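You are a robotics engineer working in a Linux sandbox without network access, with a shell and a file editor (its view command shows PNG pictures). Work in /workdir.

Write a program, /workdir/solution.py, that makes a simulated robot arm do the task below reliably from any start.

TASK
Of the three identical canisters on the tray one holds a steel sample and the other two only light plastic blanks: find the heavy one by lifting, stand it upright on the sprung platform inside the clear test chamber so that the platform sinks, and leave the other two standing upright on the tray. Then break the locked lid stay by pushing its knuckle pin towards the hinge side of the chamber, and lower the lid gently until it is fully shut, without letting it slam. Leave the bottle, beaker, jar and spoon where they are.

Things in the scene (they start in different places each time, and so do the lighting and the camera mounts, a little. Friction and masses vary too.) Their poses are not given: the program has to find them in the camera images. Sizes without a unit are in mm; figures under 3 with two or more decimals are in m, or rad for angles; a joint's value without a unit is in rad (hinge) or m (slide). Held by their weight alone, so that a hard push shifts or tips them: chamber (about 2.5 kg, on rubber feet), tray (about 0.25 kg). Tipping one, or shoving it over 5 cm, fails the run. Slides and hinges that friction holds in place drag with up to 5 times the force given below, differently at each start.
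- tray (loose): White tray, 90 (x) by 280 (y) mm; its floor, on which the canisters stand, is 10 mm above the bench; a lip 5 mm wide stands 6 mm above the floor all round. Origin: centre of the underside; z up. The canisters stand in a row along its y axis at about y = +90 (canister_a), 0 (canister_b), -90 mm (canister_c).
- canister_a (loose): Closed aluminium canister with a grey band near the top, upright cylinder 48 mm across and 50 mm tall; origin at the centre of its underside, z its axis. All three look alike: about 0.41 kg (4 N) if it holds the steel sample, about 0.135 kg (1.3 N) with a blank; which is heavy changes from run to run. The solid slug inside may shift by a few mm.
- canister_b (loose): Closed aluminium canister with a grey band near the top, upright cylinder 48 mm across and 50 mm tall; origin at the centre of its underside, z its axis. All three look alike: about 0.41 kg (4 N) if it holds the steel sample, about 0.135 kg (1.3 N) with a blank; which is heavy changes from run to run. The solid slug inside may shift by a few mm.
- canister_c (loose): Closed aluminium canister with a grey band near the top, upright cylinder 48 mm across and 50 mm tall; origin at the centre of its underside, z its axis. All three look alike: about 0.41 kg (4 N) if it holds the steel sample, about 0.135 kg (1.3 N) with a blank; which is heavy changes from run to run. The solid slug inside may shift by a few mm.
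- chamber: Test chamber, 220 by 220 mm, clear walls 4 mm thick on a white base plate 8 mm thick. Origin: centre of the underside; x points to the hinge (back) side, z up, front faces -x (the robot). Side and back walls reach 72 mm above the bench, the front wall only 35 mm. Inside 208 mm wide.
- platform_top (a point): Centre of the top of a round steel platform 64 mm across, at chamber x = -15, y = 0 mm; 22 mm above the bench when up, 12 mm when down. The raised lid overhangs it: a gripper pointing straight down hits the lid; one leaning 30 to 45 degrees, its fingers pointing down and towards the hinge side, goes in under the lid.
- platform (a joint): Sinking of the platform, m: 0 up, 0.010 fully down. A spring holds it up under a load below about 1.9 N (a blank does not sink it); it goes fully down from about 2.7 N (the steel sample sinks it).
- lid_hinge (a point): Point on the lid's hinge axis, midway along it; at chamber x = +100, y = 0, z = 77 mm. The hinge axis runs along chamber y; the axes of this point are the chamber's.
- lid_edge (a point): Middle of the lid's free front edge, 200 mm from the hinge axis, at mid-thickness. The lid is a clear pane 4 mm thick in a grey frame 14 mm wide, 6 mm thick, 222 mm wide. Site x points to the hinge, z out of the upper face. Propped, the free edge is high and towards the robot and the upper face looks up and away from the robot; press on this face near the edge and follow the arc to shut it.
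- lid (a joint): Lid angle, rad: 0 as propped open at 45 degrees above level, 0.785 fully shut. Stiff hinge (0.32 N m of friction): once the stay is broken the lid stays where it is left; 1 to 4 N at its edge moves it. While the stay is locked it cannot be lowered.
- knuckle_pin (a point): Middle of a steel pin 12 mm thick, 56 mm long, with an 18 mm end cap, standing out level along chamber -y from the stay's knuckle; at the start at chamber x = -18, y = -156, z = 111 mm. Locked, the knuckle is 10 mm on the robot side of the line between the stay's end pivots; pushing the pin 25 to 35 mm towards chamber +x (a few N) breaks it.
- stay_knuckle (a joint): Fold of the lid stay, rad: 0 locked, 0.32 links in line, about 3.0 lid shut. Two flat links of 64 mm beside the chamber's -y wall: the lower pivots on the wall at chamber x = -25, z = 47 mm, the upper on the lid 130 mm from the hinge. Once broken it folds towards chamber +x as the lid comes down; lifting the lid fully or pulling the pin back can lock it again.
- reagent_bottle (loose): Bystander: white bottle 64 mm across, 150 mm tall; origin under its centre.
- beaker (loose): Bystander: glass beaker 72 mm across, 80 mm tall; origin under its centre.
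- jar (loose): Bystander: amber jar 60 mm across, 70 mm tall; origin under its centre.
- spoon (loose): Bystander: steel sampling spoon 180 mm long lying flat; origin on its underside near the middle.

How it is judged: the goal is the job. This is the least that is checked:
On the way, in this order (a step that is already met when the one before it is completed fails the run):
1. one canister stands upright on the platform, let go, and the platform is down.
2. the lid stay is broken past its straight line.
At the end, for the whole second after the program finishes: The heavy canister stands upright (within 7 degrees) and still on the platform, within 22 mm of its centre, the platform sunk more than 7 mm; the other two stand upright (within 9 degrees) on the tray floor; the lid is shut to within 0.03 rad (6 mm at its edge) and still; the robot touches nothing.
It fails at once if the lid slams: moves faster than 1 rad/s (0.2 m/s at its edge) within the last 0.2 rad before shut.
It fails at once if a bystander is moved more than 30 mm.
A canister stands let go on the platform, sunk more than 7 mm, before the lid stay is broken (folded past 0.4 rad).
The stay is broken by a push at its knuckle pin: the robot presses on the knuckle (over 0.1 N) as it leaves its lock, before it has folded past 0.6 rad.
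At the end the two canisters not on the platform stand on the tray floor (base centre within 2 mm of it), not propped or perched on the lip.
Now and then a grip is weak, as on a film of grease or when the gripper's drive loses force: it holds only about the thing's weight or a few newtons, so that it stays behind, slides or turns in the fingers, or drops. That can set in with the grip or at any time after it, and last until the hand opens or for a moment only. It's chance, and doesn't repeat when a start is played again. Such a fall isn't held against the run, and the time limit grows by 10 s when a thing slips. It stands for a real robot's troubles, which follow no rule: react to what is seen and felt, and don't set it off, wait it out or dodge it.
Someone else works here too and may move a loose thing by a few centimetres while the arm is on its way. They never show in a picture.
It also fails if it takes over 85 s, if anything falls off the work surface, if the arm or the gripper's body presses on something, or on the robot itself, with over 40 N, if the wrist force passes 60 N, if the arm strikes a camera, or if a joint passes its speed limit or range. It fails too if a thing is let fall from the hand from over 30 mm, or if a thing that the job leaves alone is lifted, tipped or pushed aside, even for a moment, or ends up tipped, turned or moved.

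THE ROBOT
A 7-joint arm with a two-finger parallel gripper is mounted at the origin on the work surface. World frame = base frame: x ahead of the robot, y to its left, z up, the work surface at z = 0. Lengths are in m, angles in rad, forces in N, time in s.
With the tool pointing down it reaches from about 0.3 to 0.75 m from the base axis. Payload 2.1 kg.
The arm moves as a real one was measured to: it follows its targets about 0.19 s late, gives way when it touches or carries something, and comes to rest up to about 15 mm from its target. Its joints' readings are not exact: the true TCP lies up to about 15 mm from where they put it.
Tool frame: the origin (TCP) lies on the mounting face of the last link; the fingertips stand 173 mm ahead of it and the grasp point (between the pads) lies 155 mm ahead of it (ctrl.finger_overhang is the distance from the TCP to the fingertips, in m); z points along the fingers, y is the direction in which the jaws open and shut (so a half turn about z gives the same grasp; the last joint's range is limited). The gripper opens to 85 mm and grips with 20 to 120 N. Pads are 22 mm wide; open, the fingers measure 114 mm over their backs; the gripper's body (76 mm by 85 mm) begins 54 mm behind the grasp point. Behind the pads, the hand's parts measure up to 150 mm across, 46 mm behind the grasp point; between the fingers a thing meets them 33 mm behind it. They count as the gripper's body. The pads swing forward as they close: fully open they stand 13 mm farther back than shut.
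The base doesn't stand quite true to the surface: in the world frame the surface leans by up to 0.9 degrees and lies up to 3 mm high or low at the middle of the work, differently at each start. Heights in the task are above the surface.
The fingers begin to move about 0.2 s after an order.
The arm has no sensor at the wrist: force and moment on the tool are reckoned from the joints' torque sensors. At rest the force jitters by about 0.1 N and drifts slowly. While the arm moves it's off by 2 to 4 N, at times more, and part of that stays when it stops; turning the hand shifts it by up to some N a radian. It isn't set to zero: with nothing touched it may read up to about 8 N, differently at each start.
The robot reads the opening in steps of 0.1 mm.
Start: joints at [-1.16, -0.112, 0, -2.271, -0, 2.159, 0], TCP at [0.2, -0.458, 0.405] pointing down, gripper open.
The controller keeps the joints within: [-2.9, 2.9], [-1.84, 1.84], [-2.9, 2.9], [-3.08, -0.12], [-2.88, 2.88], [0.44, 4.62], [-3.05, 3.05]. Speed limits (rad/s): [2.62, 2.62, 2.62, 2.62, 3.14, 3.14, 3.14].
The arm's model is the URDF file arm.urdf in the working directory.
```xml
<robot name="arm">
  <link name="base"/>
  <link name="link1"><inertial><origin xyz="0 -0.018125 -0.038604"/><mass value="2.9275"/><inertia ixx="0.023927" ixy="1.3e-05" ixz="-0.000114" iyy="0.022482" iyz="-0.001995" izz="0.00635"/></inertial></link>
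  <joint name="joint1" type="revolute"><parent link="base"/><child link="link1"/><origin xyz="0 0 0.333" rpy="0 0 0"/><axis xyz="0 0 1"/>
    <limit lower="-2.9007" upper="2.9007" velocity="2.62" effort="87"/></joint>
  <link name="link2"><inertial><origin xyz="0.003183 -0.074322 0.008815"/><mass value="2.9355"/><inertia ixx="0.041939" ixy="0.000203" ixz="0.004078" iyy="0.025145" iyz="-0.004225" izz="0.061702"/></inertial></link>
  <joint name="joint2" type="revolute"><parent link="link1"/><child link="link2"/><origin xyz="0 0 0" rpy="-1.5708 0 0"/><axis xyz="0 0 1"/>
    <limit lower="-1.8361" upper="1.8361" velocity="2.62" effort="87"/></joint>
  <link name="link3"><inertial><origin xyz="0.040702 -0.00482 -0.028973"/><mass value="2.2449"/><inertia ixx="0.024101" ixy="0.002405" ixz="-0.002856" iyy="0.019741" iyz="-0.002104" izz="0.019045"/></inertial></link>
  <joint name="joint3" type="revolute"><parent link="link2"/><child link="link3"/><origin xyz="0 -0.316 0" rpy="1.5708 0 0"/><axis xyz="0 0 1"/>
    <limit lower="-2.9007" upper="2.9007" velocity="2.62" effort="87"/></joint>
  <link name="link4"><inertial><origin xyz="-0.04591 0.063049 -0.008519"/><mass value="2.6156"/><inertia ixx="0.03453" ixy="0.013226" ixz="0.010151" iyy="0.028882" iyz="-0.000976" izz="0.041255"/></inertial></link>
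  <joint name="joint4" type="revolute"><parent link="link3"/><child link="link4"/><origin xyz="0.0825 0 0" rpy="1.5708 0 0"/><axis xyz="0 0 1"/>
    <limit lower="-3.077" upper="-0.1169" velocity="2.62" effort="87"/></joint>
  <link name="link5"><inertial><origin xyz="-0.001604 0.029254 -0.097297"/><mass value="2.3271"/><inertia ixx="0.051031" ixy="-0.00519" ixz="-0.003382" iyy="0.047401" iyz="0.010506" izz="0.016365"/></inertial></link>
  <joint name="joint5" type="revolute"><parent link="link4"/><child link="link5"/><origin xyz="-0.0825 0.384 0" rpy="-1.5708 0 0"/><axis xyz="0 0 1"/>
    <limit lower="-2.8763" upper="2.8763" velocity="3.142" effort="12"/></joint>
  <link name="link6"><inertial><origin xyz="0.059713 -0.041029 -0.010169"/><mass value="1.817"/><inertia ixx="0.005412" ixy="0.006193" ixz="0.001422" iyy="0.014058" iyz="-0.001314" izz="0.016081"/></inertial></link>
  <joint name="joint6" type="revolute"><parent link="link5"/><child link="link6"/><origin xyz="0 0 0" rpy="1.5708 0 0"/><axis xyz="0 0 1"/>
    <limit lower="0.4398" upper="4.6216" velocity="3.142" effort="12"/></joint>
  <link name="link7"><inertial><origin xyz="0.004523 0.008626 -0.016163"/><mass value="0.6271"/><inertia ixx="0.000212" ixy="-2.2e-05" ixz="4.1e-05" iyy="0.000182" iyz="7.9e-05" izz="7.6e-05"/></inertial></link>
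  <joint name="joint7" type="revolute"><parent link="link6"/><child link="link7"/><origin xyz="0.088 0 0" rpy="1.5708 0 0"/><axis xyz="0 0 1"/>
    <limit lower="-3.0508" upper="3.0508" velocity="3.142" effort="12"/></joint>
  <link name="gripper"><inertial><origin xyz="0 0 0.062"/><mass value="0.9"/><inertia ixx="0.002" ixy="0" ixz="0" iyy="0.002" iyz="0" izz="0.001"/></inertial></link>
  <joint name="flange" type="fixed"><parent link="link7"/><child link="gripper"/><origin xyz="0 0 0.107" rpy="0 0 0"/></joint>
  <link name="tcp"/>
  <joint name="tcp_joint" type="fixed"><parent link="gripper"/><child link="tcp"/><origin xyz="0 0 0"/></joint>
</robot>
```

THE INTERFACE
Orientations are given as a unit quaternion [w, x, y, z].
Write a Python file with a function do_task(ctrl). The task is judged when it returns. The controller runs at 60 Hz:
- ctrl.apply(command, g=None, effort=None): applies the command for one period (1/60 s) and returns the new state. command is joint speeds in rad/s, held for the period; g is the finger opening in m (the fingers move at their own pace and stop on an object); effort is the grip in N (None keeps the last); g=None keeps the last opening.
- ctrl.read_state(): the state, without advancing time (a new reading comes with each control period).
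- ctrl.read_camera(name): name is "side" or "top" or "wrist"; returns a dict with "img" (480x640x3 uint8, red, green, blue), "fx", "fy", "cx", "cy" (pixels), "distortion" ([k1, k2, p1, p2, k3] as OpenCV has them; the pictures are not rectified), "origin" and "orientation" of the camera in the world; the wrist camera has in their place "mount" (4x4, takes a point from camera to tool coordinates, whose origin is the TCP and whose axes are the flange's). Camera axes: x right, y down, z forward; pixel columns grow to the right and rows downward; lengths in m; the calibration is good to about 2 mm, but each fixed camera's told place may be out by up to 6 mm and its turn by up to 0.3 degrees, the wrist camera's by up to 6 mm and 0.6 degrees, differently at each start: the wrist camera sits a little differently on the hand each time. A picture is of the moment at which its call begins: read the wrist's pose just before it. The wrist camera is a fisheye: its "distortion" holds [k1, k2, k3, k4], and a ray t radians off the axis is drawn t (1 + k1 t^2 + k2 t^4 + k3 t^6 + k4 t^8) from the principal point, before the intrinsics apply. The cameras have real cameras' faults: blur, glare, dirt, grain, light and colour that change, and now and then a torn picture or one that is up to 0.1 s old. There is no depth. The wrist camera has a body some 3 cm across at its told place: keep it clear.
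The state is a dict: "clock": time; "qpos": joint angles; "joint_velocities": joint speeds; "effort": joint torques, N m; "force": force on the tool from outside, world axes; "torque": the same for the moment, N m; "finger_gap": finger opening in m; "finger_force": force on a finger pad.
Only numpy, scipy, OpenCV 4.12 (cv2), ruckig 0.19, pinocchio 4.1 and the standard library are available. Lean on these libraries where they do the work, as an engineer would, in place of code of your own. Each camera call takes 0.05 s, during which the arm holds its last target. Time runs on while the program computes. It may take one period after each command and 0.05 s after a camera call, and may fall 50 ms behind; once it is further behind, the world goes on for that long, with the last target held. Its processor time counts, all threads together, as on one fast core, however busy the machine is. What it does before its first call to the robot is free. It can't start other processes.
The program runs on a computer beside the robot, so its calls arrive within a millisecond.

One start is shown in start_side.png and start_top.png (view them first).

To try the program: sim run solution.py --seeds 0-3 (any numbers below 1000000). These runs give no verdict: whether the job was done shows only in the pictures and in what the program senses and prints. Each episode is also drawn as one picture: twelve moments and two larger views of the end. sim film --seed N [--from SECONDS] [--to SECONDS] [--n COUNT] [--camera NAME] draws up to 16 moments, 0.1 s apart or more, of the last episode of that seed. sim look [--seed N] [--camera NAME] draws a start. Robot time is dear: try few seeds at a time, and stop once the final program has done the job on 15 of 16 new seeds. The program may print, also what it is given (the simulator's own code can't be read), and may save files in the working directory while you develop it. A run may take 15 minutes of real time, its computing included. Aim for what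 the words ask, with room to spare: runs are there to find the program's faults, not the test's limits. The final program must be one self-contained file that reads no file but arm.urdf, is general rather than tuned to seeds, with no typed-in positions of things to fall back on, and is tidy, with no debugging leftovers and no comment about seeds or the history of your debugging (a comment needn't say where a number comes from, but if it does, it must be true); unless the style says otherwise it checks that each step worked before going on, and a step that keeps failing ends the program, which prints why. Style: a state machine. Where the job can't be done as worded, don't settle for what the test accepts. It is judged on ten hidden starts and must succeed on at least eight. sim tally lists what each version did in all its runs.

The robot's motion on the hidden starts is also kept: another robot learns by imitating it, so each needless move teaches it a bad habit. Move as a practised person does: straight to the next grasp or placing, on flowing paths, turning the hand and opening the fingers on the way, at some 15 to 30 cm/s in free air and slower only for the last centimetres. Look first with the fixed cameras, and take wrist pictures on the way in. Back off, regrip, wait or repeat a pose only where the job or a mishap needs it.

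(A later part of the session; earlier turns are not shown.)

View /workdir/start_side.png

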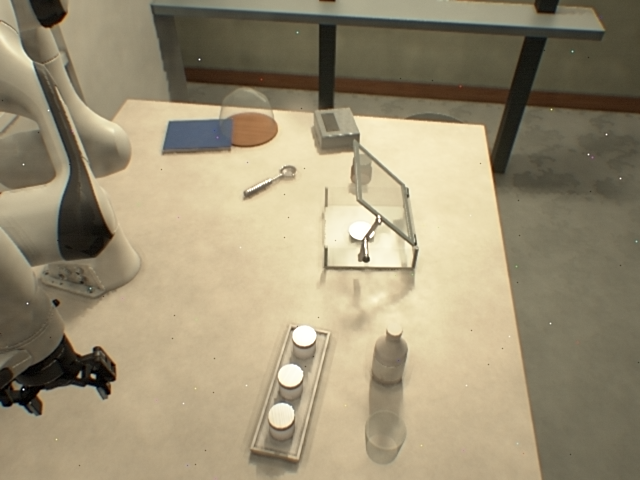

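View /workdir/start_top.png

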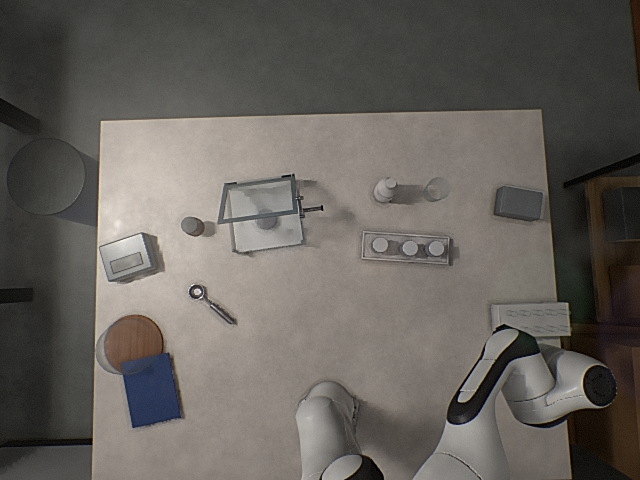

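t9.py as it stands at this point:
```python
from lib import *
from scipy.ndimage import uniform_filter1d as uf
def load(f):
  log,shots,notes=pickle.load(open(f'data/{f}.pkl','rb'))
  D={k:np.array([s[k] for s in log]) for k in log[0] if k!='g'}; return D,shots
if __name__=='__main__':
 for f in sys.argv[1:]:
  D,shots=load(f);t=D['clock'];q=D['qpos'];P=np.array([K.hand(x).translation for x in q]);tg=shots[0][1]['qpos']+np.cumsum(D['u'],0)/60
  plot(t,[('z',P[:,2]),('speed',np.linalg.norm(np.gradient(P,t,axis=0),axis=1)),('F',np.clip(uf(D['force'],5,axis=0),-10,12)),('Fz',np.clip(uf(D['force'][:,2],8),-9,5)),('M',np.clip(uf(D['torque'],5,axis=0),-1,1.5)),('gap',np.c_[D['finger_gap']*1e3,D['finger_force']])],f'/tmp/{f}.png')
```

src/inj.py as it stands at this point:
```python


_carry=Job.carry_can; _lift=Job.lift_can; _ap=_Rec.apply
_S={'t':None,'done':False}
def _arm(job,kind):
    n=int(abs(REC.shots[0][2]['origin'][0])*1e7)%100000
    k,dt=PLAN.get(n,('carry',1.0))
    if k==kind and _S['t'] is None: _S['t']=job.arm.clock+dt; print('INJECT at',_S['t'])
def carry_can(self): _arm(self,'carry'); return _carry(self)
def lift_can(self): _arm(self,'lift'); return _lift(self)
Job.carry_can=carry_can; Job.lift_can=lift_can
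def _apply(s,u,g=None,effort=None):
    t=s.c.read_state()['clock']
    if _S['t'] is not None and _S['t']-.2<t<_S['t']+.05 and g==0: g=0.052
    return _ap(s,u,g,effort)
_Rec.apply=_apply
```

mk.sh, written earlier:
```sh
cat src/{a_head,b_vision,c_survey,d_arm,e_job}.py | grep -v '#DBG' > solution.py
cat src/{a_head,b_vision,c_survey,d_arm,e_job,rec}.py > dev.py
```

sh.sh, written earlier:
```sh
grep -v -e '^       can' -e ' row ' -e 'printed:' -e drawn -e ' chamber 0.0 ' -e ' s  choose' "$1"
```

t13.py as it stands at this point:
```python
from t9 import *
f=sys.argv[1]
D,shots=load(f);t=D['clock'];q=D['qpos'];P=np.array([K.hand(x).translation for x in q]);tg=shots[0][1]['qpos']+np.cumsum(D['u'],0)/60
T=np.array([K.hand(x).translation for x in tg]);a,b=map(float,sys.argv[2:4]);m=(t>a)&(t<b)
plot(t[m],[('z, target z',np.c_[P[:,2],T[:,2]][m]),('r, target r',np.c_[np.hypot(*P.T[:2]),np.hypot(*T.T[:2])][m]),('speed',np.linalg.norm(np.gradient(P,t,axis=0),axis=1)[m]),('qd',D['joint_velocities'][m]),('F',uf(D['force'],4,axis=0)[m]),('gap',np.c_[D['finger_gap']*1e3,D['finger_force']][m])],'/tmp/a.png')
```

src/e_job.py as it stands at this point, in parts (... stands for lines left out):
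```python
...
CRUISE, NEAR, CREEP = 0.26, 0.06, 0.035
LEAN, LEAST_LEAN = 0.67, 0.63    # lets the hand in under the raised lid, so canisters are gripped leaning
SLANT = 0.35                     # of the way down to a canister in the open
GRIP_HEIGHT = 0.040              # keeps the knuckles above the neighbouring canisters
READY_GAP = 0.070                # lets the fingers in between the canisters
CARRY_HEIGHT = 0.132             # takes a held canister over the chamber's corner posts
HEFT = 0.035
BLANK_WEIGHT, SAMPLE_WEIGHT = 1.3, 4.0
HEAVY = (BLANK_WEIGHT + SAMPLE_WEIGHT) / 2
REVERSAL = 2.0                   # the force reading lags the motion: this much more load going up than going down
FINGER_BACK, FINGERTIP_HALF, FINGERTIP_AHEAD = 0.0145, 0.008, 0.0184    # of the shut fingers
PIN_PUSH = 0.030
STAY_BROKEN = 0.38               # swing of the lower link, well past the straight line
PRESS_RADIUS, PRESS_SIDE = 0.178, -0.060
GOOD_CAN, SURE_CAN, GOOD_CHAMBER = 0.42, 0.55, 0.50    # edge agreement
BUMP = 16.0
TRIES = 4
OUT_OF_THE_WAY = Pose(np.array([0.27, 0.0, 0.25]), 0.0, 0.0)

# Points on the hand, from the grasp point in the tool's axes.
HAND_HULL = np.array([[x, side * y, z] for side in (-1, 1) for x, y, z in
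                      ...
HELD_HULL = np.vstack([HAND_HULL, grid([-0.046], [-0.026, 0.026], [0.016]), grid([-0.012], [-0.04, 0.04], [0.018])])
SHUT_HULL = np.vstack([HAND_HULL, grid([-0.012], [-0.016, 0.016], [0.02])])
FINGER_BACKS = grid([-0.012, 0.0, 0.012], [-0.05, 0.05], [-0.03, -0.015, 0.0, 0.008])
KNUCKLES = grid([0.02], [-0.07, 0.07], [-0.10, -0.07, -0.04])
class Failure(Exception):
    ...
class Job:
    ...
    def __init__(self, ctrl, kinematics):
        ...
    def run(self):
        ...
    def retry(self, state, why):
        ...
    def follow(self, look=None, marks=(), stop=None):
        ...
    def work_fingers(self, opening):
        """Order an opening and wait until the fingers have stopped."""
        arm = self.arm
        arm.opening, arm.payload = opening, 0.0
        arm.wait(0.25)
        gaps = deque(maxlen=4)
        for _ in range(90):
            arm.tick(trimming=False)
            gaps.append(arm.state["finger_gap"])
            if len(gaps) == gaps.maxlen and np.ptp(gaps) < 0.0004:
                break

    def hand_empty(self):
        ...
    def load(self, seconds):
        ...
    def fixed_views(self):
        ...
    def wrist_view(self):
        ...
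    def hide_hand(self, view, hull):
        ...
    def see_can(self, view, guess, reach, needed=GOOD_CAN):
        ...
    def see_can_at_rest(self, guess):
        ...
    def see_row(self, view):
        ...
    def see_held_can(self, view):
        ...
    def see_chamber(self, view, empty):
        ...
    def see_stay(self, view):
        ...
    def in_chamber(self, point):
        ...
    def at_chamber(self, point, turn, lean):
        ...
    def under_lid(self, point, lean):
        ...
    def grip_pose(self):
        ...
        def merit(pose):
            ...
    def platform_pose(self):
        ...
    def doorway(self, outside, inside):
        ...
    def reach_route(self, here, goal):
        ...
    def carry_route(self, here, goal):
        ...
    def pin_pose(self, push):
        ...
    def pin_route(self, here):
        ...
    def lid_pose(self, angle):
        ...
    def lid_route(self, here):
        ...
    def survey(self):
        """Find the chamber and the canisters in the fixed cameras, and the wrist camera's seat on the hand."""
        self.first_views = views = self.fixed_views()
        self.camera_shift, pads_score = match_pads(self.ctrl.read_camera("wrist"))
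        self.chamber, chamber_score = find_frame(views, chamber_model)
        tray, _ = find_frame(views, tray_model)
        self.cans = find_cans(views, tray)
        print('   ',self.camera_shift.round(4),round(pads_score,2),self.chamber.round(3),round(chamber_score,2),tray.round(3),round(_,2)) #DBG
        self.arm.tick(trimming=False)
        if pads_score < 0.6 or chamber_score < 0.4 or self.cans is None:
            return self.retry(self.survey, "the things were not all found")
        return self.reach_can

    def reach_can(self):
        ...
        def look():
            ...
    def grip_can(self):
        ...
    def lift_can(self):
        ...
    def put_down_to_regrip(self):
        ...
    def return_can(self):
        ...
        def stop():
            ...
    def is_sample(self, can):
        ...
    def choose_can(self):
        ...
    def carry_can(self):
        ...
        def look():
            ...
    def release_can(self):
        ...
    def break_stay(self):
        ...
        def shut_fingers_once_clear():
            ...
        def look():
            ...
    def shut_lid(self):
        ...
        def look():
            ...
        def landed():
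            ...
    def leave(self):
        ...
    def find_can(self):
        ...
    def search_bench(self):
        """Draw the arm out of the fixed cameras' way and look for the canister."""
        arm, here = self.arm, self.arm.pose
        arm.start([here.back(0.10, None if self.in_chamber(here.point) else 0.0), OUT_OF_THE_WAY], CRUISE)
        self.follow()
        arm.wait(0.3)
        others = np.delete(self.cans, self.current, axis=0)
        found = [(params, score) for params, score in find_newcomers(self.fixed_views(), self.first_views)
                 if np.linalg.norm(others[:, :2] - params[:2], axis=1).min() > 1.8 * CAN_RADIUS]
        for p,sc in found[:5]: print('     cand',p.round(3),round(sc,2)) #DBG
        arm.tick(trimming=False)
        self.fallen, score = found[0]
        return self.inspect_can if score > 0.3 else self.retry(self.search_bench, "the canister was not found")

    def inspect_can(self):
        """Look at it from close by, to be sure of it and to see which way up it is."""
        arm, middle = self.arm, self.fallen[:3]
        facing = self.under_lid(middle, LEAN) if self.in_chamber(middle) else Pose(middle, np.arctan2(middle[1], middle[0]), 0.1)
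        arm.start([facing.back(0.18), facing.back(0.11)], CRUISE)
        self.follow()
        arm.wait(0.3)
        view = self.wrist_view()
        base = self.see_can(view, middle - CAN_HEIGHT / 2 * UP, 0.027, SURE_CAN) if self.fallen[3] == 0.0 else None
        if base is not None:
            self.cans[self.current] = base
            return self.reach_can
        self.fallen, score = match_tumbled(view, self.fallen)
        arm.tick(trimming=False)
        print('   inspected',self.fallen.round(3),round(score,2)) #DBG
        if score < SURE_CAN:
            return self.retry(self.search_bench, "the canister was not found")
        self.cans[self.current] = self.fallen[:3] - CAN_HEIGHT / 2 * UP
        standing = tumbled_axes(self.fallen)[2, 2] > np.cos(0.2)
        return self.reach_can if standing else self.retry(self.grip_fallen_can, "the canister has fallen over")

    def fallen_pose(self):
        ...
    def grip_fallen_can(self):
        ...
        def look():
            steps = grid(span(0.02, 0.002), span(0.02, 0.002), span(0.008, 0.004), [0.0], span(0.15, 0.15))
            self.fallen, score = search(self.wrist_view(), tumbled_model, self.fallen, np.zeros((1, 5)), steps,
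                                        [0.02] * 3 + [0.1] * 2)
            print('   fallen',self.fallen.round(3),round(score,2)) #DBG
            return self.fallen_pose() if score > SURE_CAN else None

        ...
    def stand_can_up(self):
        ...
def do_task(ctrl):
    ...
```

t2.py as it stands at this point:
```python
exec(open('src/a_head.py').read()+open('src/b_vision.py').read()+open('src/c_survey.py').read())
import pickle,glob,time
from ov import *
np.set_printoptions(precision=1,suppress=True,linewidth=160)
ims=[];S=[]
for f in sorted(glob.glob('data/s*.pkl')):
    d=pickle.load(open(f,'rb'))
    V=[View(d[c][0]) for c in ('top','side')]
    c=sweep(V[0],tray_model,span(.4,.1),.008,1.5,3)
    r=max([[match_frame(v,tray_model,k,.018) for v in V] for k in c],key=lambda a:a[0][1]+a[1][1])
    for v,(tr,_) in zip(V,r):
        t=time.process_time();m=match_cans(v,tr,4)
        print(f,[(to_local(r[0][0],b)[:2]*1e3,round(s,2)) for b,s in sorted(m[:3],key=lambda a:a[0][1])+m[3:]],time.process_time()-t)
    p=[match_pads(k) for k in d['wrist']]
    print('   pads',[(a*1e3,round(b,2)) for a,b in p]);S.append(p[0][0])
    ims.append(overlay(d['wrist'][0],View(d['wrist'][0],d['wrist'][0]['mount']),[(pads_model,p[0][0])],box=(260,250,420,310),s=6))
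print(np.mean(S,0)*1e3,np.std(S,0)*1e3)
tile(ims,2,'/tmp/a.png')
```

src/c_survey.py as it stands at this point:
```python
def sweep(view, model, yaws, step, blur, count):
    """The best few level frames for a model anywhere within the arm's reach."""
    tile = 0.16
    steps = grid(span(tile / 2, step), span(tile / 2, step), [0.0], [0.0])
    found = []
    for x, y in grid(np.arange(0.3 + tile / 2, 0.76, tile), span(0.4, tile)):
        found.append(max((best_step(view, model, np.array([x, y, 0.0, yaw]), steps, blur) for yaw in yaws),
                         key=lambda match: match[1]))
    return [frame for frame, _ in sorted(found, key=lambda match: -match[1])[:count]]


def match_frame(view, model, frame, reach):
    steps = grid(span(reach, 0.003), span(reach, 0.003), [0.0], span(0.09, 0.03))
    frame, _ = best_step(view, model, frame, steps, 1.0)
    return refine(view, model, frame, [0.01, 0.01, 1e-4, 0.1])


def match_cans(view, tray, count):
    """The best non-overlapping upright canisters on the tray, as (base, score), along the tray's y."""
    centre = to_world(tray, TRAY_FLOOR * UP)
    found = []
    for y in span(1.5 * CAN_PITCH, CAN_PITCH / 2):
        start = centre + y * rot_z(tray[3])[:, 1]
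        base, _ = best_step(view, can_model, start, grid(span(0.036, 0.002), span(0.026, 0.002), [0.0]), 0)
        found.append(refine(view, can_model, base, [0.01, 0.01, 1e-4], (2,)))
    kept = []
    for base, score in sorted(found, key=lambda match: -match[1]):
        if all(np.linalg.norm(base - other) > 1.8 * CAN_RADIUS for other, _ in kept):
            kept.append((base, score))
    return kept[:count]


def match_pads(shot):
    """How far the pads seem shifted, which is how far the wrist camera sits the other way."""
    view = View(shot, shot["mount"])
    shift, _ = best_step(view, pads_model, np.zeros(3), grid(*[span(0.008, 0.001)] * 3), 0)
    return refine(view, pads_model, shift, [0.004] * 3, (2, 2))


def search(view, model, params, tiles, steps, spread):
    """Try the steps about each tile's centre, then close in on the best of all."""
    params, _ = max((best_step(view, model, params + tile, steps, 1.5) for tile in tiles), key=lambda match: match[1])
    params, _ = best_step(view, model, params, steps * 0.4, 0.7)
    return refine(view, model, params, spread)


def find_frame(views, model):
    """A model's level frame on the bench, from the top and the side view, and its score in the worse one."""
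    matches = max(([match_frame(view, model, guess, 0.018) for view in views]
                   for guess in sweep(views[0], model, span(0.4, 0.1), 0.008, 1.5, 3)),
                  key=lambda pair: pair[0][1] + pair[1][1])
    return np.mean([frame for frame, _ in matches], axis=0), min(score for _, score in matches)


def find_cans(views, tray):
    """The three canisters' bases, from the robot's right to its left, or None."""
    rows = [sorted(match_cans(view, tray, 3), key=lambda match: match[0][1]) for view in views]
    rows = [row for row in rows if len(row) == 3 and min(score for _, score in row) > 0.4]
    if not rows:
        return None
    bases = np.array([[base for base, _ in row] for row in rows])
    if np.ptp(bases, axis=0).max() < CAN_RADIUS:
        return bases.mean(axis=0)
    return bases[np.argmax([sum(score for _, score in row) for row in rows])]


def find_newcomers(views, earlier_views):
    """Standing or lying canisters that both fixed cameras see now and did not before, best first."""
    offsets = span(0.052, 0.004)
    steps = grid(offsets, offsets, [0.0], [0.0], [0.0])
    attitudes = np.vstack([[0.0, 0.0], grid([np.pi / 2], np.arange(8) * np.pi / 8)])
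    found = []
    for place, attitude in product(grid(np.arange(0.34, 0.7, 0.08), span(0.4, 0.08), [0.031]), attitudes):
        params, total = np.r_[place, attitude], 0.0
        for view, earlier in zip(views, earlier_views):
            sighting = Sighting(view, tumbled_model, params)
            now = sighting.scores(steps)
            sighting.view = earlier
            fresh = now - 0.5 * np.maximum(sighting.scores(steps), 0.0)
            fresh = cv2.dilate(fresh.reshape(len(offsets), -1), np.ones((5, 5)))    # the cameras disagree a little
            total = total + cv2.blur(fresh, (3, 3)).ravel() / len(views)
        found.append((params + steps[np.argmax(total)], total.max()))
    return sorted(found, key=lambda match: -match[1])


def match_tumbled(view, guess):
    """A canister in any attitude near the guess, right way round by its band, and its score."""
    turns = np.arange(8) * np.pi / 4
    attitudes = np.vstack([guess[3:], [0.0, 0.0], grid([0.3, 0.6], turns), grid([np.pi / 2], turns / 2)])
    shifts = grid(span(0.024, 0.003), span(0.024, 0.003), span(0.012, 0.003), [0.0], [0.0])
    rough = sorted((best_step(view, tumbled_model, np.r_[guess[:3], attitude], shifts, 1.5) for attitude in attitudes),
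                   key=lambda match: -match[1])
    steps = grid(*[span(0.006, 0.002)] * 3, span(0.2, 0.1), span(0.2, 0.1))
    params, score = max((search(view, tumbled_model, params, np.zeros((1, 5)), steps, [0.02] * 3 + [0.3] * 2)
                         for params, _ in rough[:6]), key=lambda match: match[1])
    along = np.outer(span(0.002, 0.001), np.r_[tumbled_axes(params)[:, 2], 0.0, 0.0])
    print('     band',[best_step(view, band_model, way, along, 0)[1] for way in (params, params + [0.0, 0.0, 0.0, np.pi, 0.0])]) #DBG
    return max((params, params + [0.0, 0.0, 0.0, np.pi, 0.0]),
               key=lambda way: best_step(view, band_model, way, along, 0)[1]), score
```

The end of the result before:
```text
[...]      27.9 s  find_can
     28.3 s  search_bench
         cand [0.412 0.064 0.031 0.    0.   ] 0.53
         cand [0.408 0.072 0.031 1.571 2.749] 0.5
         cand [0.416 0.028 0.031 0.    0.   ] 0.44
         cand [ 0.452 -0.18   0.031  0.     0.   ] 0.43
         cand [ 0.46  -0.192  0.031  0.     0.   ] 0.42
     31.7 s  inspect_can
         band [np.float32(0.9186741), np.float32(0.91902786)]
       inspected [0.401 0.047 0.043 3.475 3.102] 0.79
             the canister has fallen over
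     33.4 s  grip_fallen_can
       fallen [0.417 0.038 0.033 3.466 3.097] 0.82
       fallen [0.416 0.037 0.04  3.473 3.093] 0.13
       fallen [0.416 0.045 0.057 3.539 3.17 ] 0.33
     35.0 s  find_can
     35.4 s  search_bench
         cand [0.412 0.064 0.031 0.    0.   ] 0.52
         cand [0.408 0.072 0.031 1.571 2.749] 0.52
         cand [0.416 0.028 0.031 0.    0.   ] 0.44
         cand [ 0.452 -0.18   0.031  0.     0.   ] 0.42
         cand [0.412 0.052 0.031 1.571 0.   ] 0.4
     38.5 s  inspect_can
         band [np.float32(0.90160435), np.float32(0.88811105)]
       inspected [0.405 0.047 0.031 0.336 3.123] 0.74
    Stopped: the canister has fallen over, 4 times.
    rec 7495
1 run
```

```bash
cd /workdir; python3 - <<'E'
from t9 import *
ims=[]
for f,a,b in (('r7495',15.5,26),('r84917',11,17.3)):
  D,shots=load(f)
  for n,st,k in [s for s in shots if a<s[1]['clock']<b and s[0]!='top'][:6]:
    ims.append(cv2.putText(cv2.resize(k['img'][130:350,180:460,::-1],None,fx=1.7,fy=1.7),f"{st['clock']:.1f}",(5,20),0,.7,(0,0,255),2))
tile(ims,4,'/tmp/a.png')
E
grep -A3 'inspect_can' o2.txt | grep ' can \['
```

View /tmp/a.png

```text
       can [ 2.1  1.9 -7.5] 0.52 13.74
       can [ 8.5  8.  -8.4] 0.66 13.33
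       can [-0.2  0.4  0.4] 0.71 13.98
       can [  4.6   3.8 -29.8] 0.46 18.73
       can [  5.4 -26.3 -24.2] 0.49 25.52
       can [-11.8 -16.2  -3. ] 0.47 33.23
       can [-10.6 -15.6  -5.9] 0.48 40.05
```

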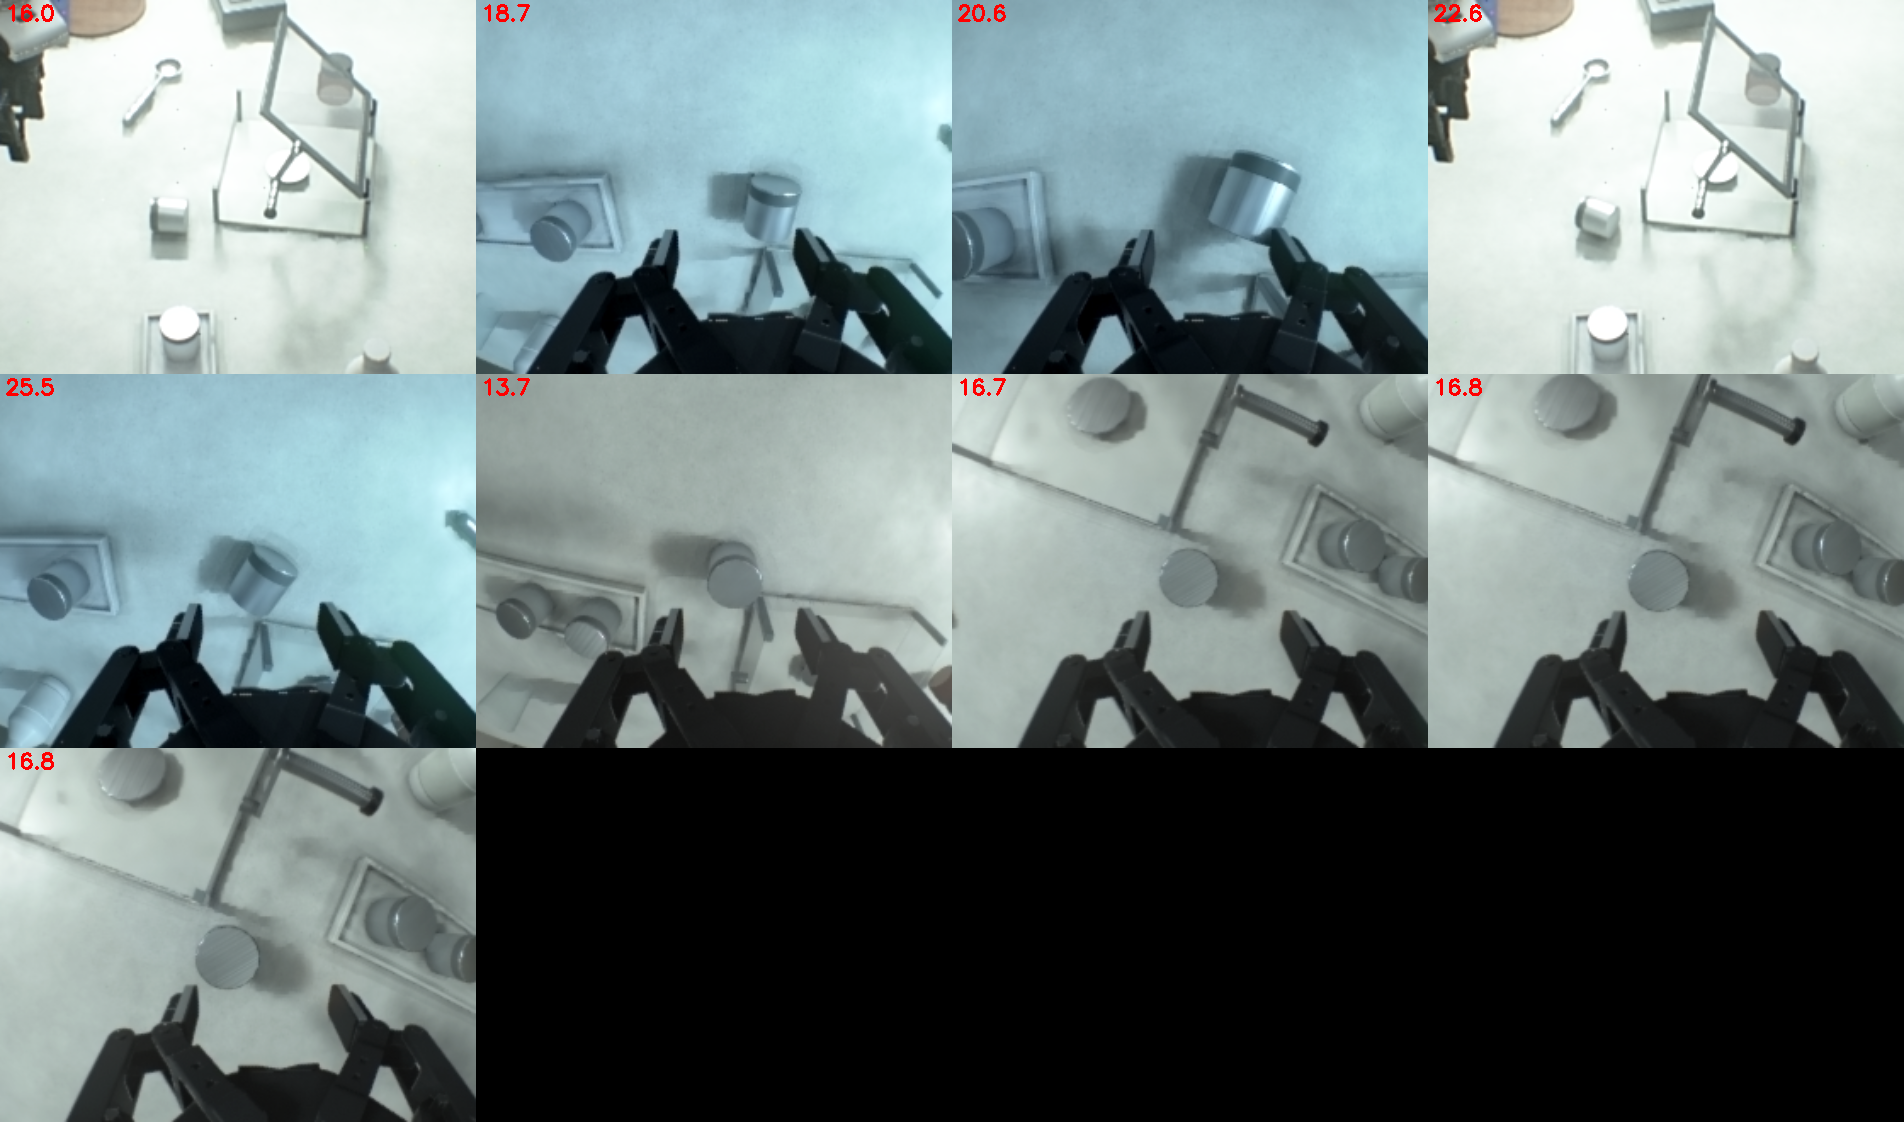

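```bash
cd /workdir; python3 - <<'E'
s=open('src/c_survey.py').read()
a=s.index("def match_tumbled");b=s.index("    along = np.outer")
s=s[:a]+'''def match_tumbled(view, middle, may_lean):
    """A canister standing, lying or perhaps leaning near that place, right way round by its band; and its score."""

    def merit(match):
        """Seen end-on, all the model's arcs fall on one another and any round edge would satisfy them."""
        params, score = match
        return score * (abs(tumbled_axes(params)[:, 2] @ unit(view.eye - params[:3])) < 0.94)

    turns = np.arange(16) * np.pi / 8
    attitudes = np.vstack([[0.0, 0.0], grid([np.pi / 2], turns), grid([0.3, 0.6] if may_lean else [], turns[::2])])
    shifts = grid(span(0.03, 0.003), span(0.03, 0.003), span(0.012, 0.003), [0.0], [0.0])
    rough = [best_step(view, tumbled_model, np.r_[middle, attitude], shifts, 1.5) for attitude in attitudes]
    steps = grid(*[span(0.006, 0.002)] * 3, span(0.2, 0.1) if may_lean else [0.0], span(0.2, 0.1))
    spread = [0.02, 0.02, 0.02, 0.3 if may_lean else 0.01, 0.3]
    best = max((search(view, tumbled_model, params, np.zeros((1, 5)), steps, spread)
                for params, _ in sorted(rough, key=merit)[-8:]), key=merit)
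    params, score = best[0], merit(best)
'''+s[b:]
open('src/c_survey.py','w').write(s)
s=open('src/e_job.py').read()
a=s.index("        facing = self.under_lid(middle");b=s.index("        arm.tick(trimming=False)\n        print('   inspected")
s=s[:a]+'''        inside = self.in_chamber(middle)
        facing = self.under_lid(middle, LEAN) if inside else Pose(middle, np.arctan2(middle[1], middle[0]), 0.15)
        arm.start([facing.back(0.17, max(facing.lean, 0.5)), facing.back(0.10, max(facing.lean, 0.5))], CRUISE)
        self.follow()
        arm.wait(0.3)
        self.fallen, score = match_tumbled(self.wrist_view(), middle, may_lean=inside)
'''+s[b:]
s=s.replace("span(0.008, 0.004), [0.0], span(0.15, 0.15))","span(0.008, 0.004), [0.0], span(0.2, 0.1))").replace("[0.02] * 3 + [0.1] * 2)","[0.02, 0.02, 0.02, 0.01, 0.2])")
open('src/e_job.py','w').write(s)
E
python3 - <<'E'
from t9 import *
np.set_printoptions(precision=3)
ims=[]
for f,tt,m,ml in (('r7495',18.73,[.408,.04],0),('r7495',25.52,[.408,.068],0),('r7495',33.23,[.412,.064],0),('r84917',13.74,[.432,.008],0),('r8972',13.33,[.388,.016],0),('r28006',20.3,[.52,.2],1)):
  D,shots=load(f);shift=match_pads(shots[2][2])[0]
  _,st,k=min((s for s in shots if s[0]=='wrist'),key=lambda s:abs(s[1]['clock']-tt));v=View(k,campose(st,k,shift))
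  t=time.process_time();p,s=match_tumbled(v,np.r_[m,.031],ml);print(f,st['clock'],p,s,tumbled_axes(p)[:,2],time.process_time()-t)
  ims.append(overlay(k,v,[(tumbled_model,p)],s=4))
tile(ims,6,'/tmp/a.png')
E
```

View /tmp/a.png

```text
     band [np.float32(0.19562317), np.float32(-0.20683607)]
r7495 18.7333 [ 0.423  0.046 -0.001  1.573  1.657] 0.428812175989151 [-0.087  0.996 -0.002] 0.12274062200000002
     band [np.float32(0.8046831), np.float32(-0.13719752)]
r7495 25.5167 [0.419 0.08  0.025 1.567 2.817] 0.6823161840438843 [-0.948  0.319  0.004] 0.11980804899999997
     band [np.float32(0.7844), np.float32(-0.043798033)]
r7495 33.225 [0.419 0.079 0.025 1.568 2.788] 0.6407680511474609 [-0.938  0.346  0.003] 0.12437993400000003
     band [np.float32(0.64380324), np.float32(0.7317898)]
r84917 13.7417 [ 0.434  0.01   0.024  3.142 -0.28 ] 0.5199945569038391 [-0.  0. -1.] 0.10320212999999989
     band [np.float32(0.8016723), np.float32(0.72743917)]
r8972 13.3333 [ 0.397  0.024  0.022 -0.002 -0.277] 0.6946675181388855 [-0.002  0.     1.   ] 0.13126808200000006
     band [np.float32(0.8348957), np.float32(0.6004879)]
r28006 20.2083 [0.537 0.195 0.047 0.405 3.075] 0.6756469011306763 [-0.393  0.026  0.919] 0.24190260899999982
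```

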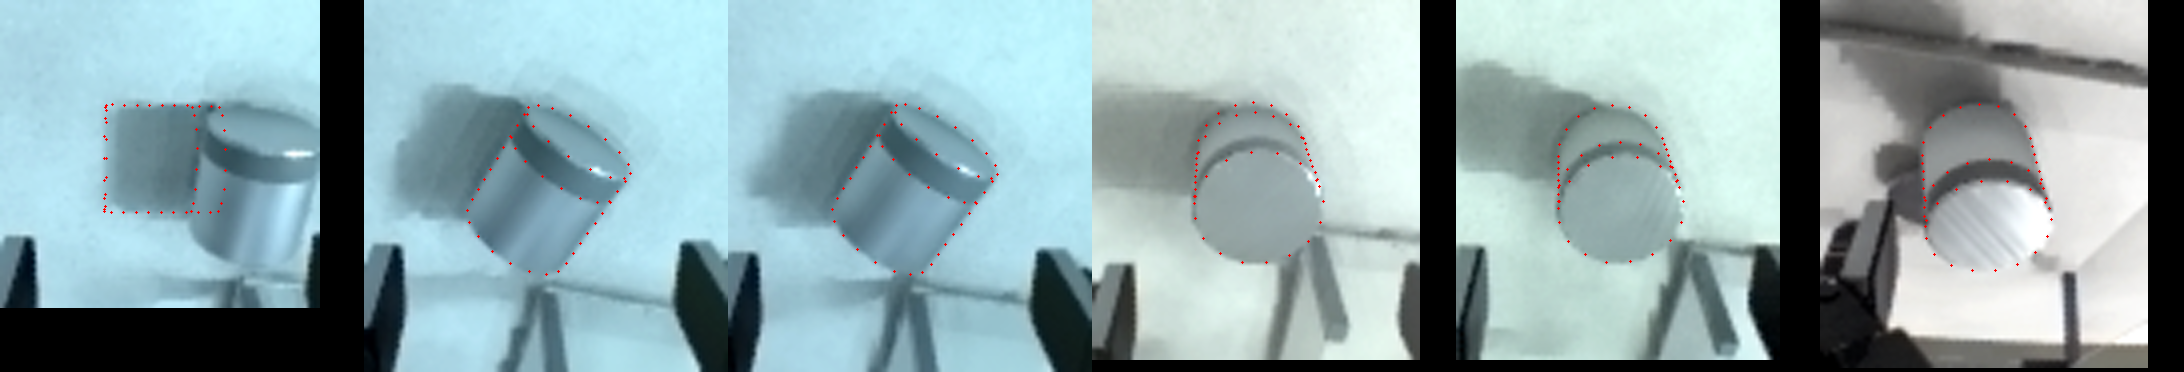

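```bash
cd /workdir; python3 - <<'E'
s=open('src/c_survey.py').read()
s=s.replace('''    rough = [best_step(view, tumbled_model, np.r_[middle, attitude], shifts, 1.5) for attitude in attitudes]
''','''    rough = [best_step(view, tumbled_model, np.r_[middle + tile, attitude], shifts, 1.5)
             for tile, attitude in product(grid([-0.025, 0.025], [-0.025, 0.025], [0.0]), attitudes)]
''').replace("key=merit)[-8:]","key=merit)[-12:]")
s=s.replace('''    along = np.outer(span(0.002''','''    if abs(params[3]) < 1.0:
        return params, score
    along = np.outer(span(0.002''')
open('src/c_survey.py','w').write(s)
s=open('src/e_job.py').read()
s=s.replace("0.42, 0.55, 0.50","0.42, 0.50, 0.50")
open('src/e_job.py','w').write(s)
E
bash mk.sh; (cat dev.py; echo "PLAN={84917:('carry',1.75),8972:('carry',1.9),28006:('carry',1.6),7495:('carry',1.5)}"; cat src/inj.py) > inj.py; for s in 7 5; do sim run inj.py --seeds $s; done > o2.txt; bash sh.sh o2.txt | grep -v -e ' stay ' -e ' off ' -e ' held '
```

```text
seed 7: ran (47.85 s, 2.37 s of it while the program computed)
  peaks (forces smoothed over 0.04 s; joint_speed as a share of its limit): {'wrist_N': 11.01, 'joint_speed': 0.52}
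      0.0 s  survey
        [ 0.0016  0.0026 -0.0047] 0.84 [ 0.587  0.194 -0.    -0.087] 0.62 [ 0.466 -0.219  0.     0.169] 0.53
      0.9 s  reach_can
      3.9 s  grip_can
      4.3 s  lift_can
             canister 0 weighs 0.6 N going up
      5.3 s  return_can
             canister 0 weighs 0.6 N both ways
      6.9 s  reach_can
      9.2 s  grip_can
      9.7 s  lift_can
             canister 1 weighs 4.1 N going up
     10.7 s  carry_can
    INJECT at 12.1667
             the canister slipped out of the fingers
     13.0 s  find_can
     13.8 s  search_bench
         cand [0.36  0.128 0.031 0.    0.   ] 0.59
         cand [0.36  0.14  0.031 0.    0.   ] 0.57
         cand [ 0.452 -0.18   0.031  0.     0.   ] 0.44
         cand [ 0.46  -0.184  0.031  0.     0.   ] 0.42
         cand [0.356 0.144 0.031 1.571 1.571] 0.41
     17.4 s  inspect_can
         band [np.float32(0.8052132), np.float32(-0.12304978)]
       inspected [0.36  0.167 0.027 1.573 3.739] 0.68
             the canister has fallen over
     19.2 s  grip_fallen_can
       fallen [0.36  0.165 0.026 1.575 3.73 ] 0.66
       gap 0.047355 Pose(point=array([0.36234832, 0.16725936, 0.02680837]), yaw=np.float64(-2.3868095028420084), lean=np.float64(-0.30037618205237526))
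     23.7 s  stand_can_up
     29.1 s  find_can
     29.5 s  reach_can
     31.2 s  grip_can
     31.7 s  lift_can
     32.7 s  carry_can
     37.0 s  release_can
       placed [1.2 0.7 1.5] rise -2.1
     37.4 s  break_stay
       pushed short 2.0 [-6.7 -3.8  2.4]
     41.0 s  shut_lid
       lid True [-0.3 -1.3  9.8] [-3.4 -0.8  9.2]
     45.6 s  leave
    Done.
    rec 7495
1 run
seed 5: ran (36.4 s, 2.23 s of it while the program computed)
  peaks (forces smoothed over 0.04 s; joint_speed as a share of its limit): {'wrist_N': 13.14, 'joint_speed': 0.52}
      0.0 s  survey
        [-0.0027 -0.0003 -0.0004] 0.8 [ 0.597  0.185 -0.    -0.071] 0.65 [ 0.439 -0.246  0.    -0.174] 0.68
      0.9 s  reach_can
      3.7 s  grip_can
      4.2 s  lift_can
             canister 0 weighs 0.9 N going up
      5.2 s  return_can
             canister 0 weighs 0.9 N both ways
      6.8 s  reach_can
      9.0 s  grip_can
      9.5 s  lift_can
             canister 1 weighs 4.4 N going up
     10.5 s  carry_can
    INJECT at 12.1083
             the canister slipped out of the fingers
     12.9 s  find_can
     13.7 s  search_bench
         cand [0.448 0.072 0.031 0.    0.   ] 0.58
         cand [0.452 0.064 0.031 0.    0.   ] 0.45
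         cand [0.444 0.076 0.031 1.571 1.571] 0.36
         cand [0.444 0.068 0.031 1.571 1.963] 0.35
         cand [0.448 0.072 0.031 1.571 2.356] 0.35
     17.2 s  inspect_can
       inspected [ 0.458  0.072  0.027  0.    -0.281] 0.65
     19.0 s  reach_can
     21.2 s  grip_can
     21.7 s  lift_can
     22.7 s  carry_can
     25.4 s  release_can
       placed [1.7 1.5 1.8] rise -1.8
     25.8 s  break_stay
       pushed short 2.6 [-3.8 -9.5  2.4]
     29.4 s  shut_lid
       lid True [ 0.5 -0.8  4.7] [-3.  -0.1  9.9]
     34.2 s  leave
    Done.
    rec 28006
1 run
```

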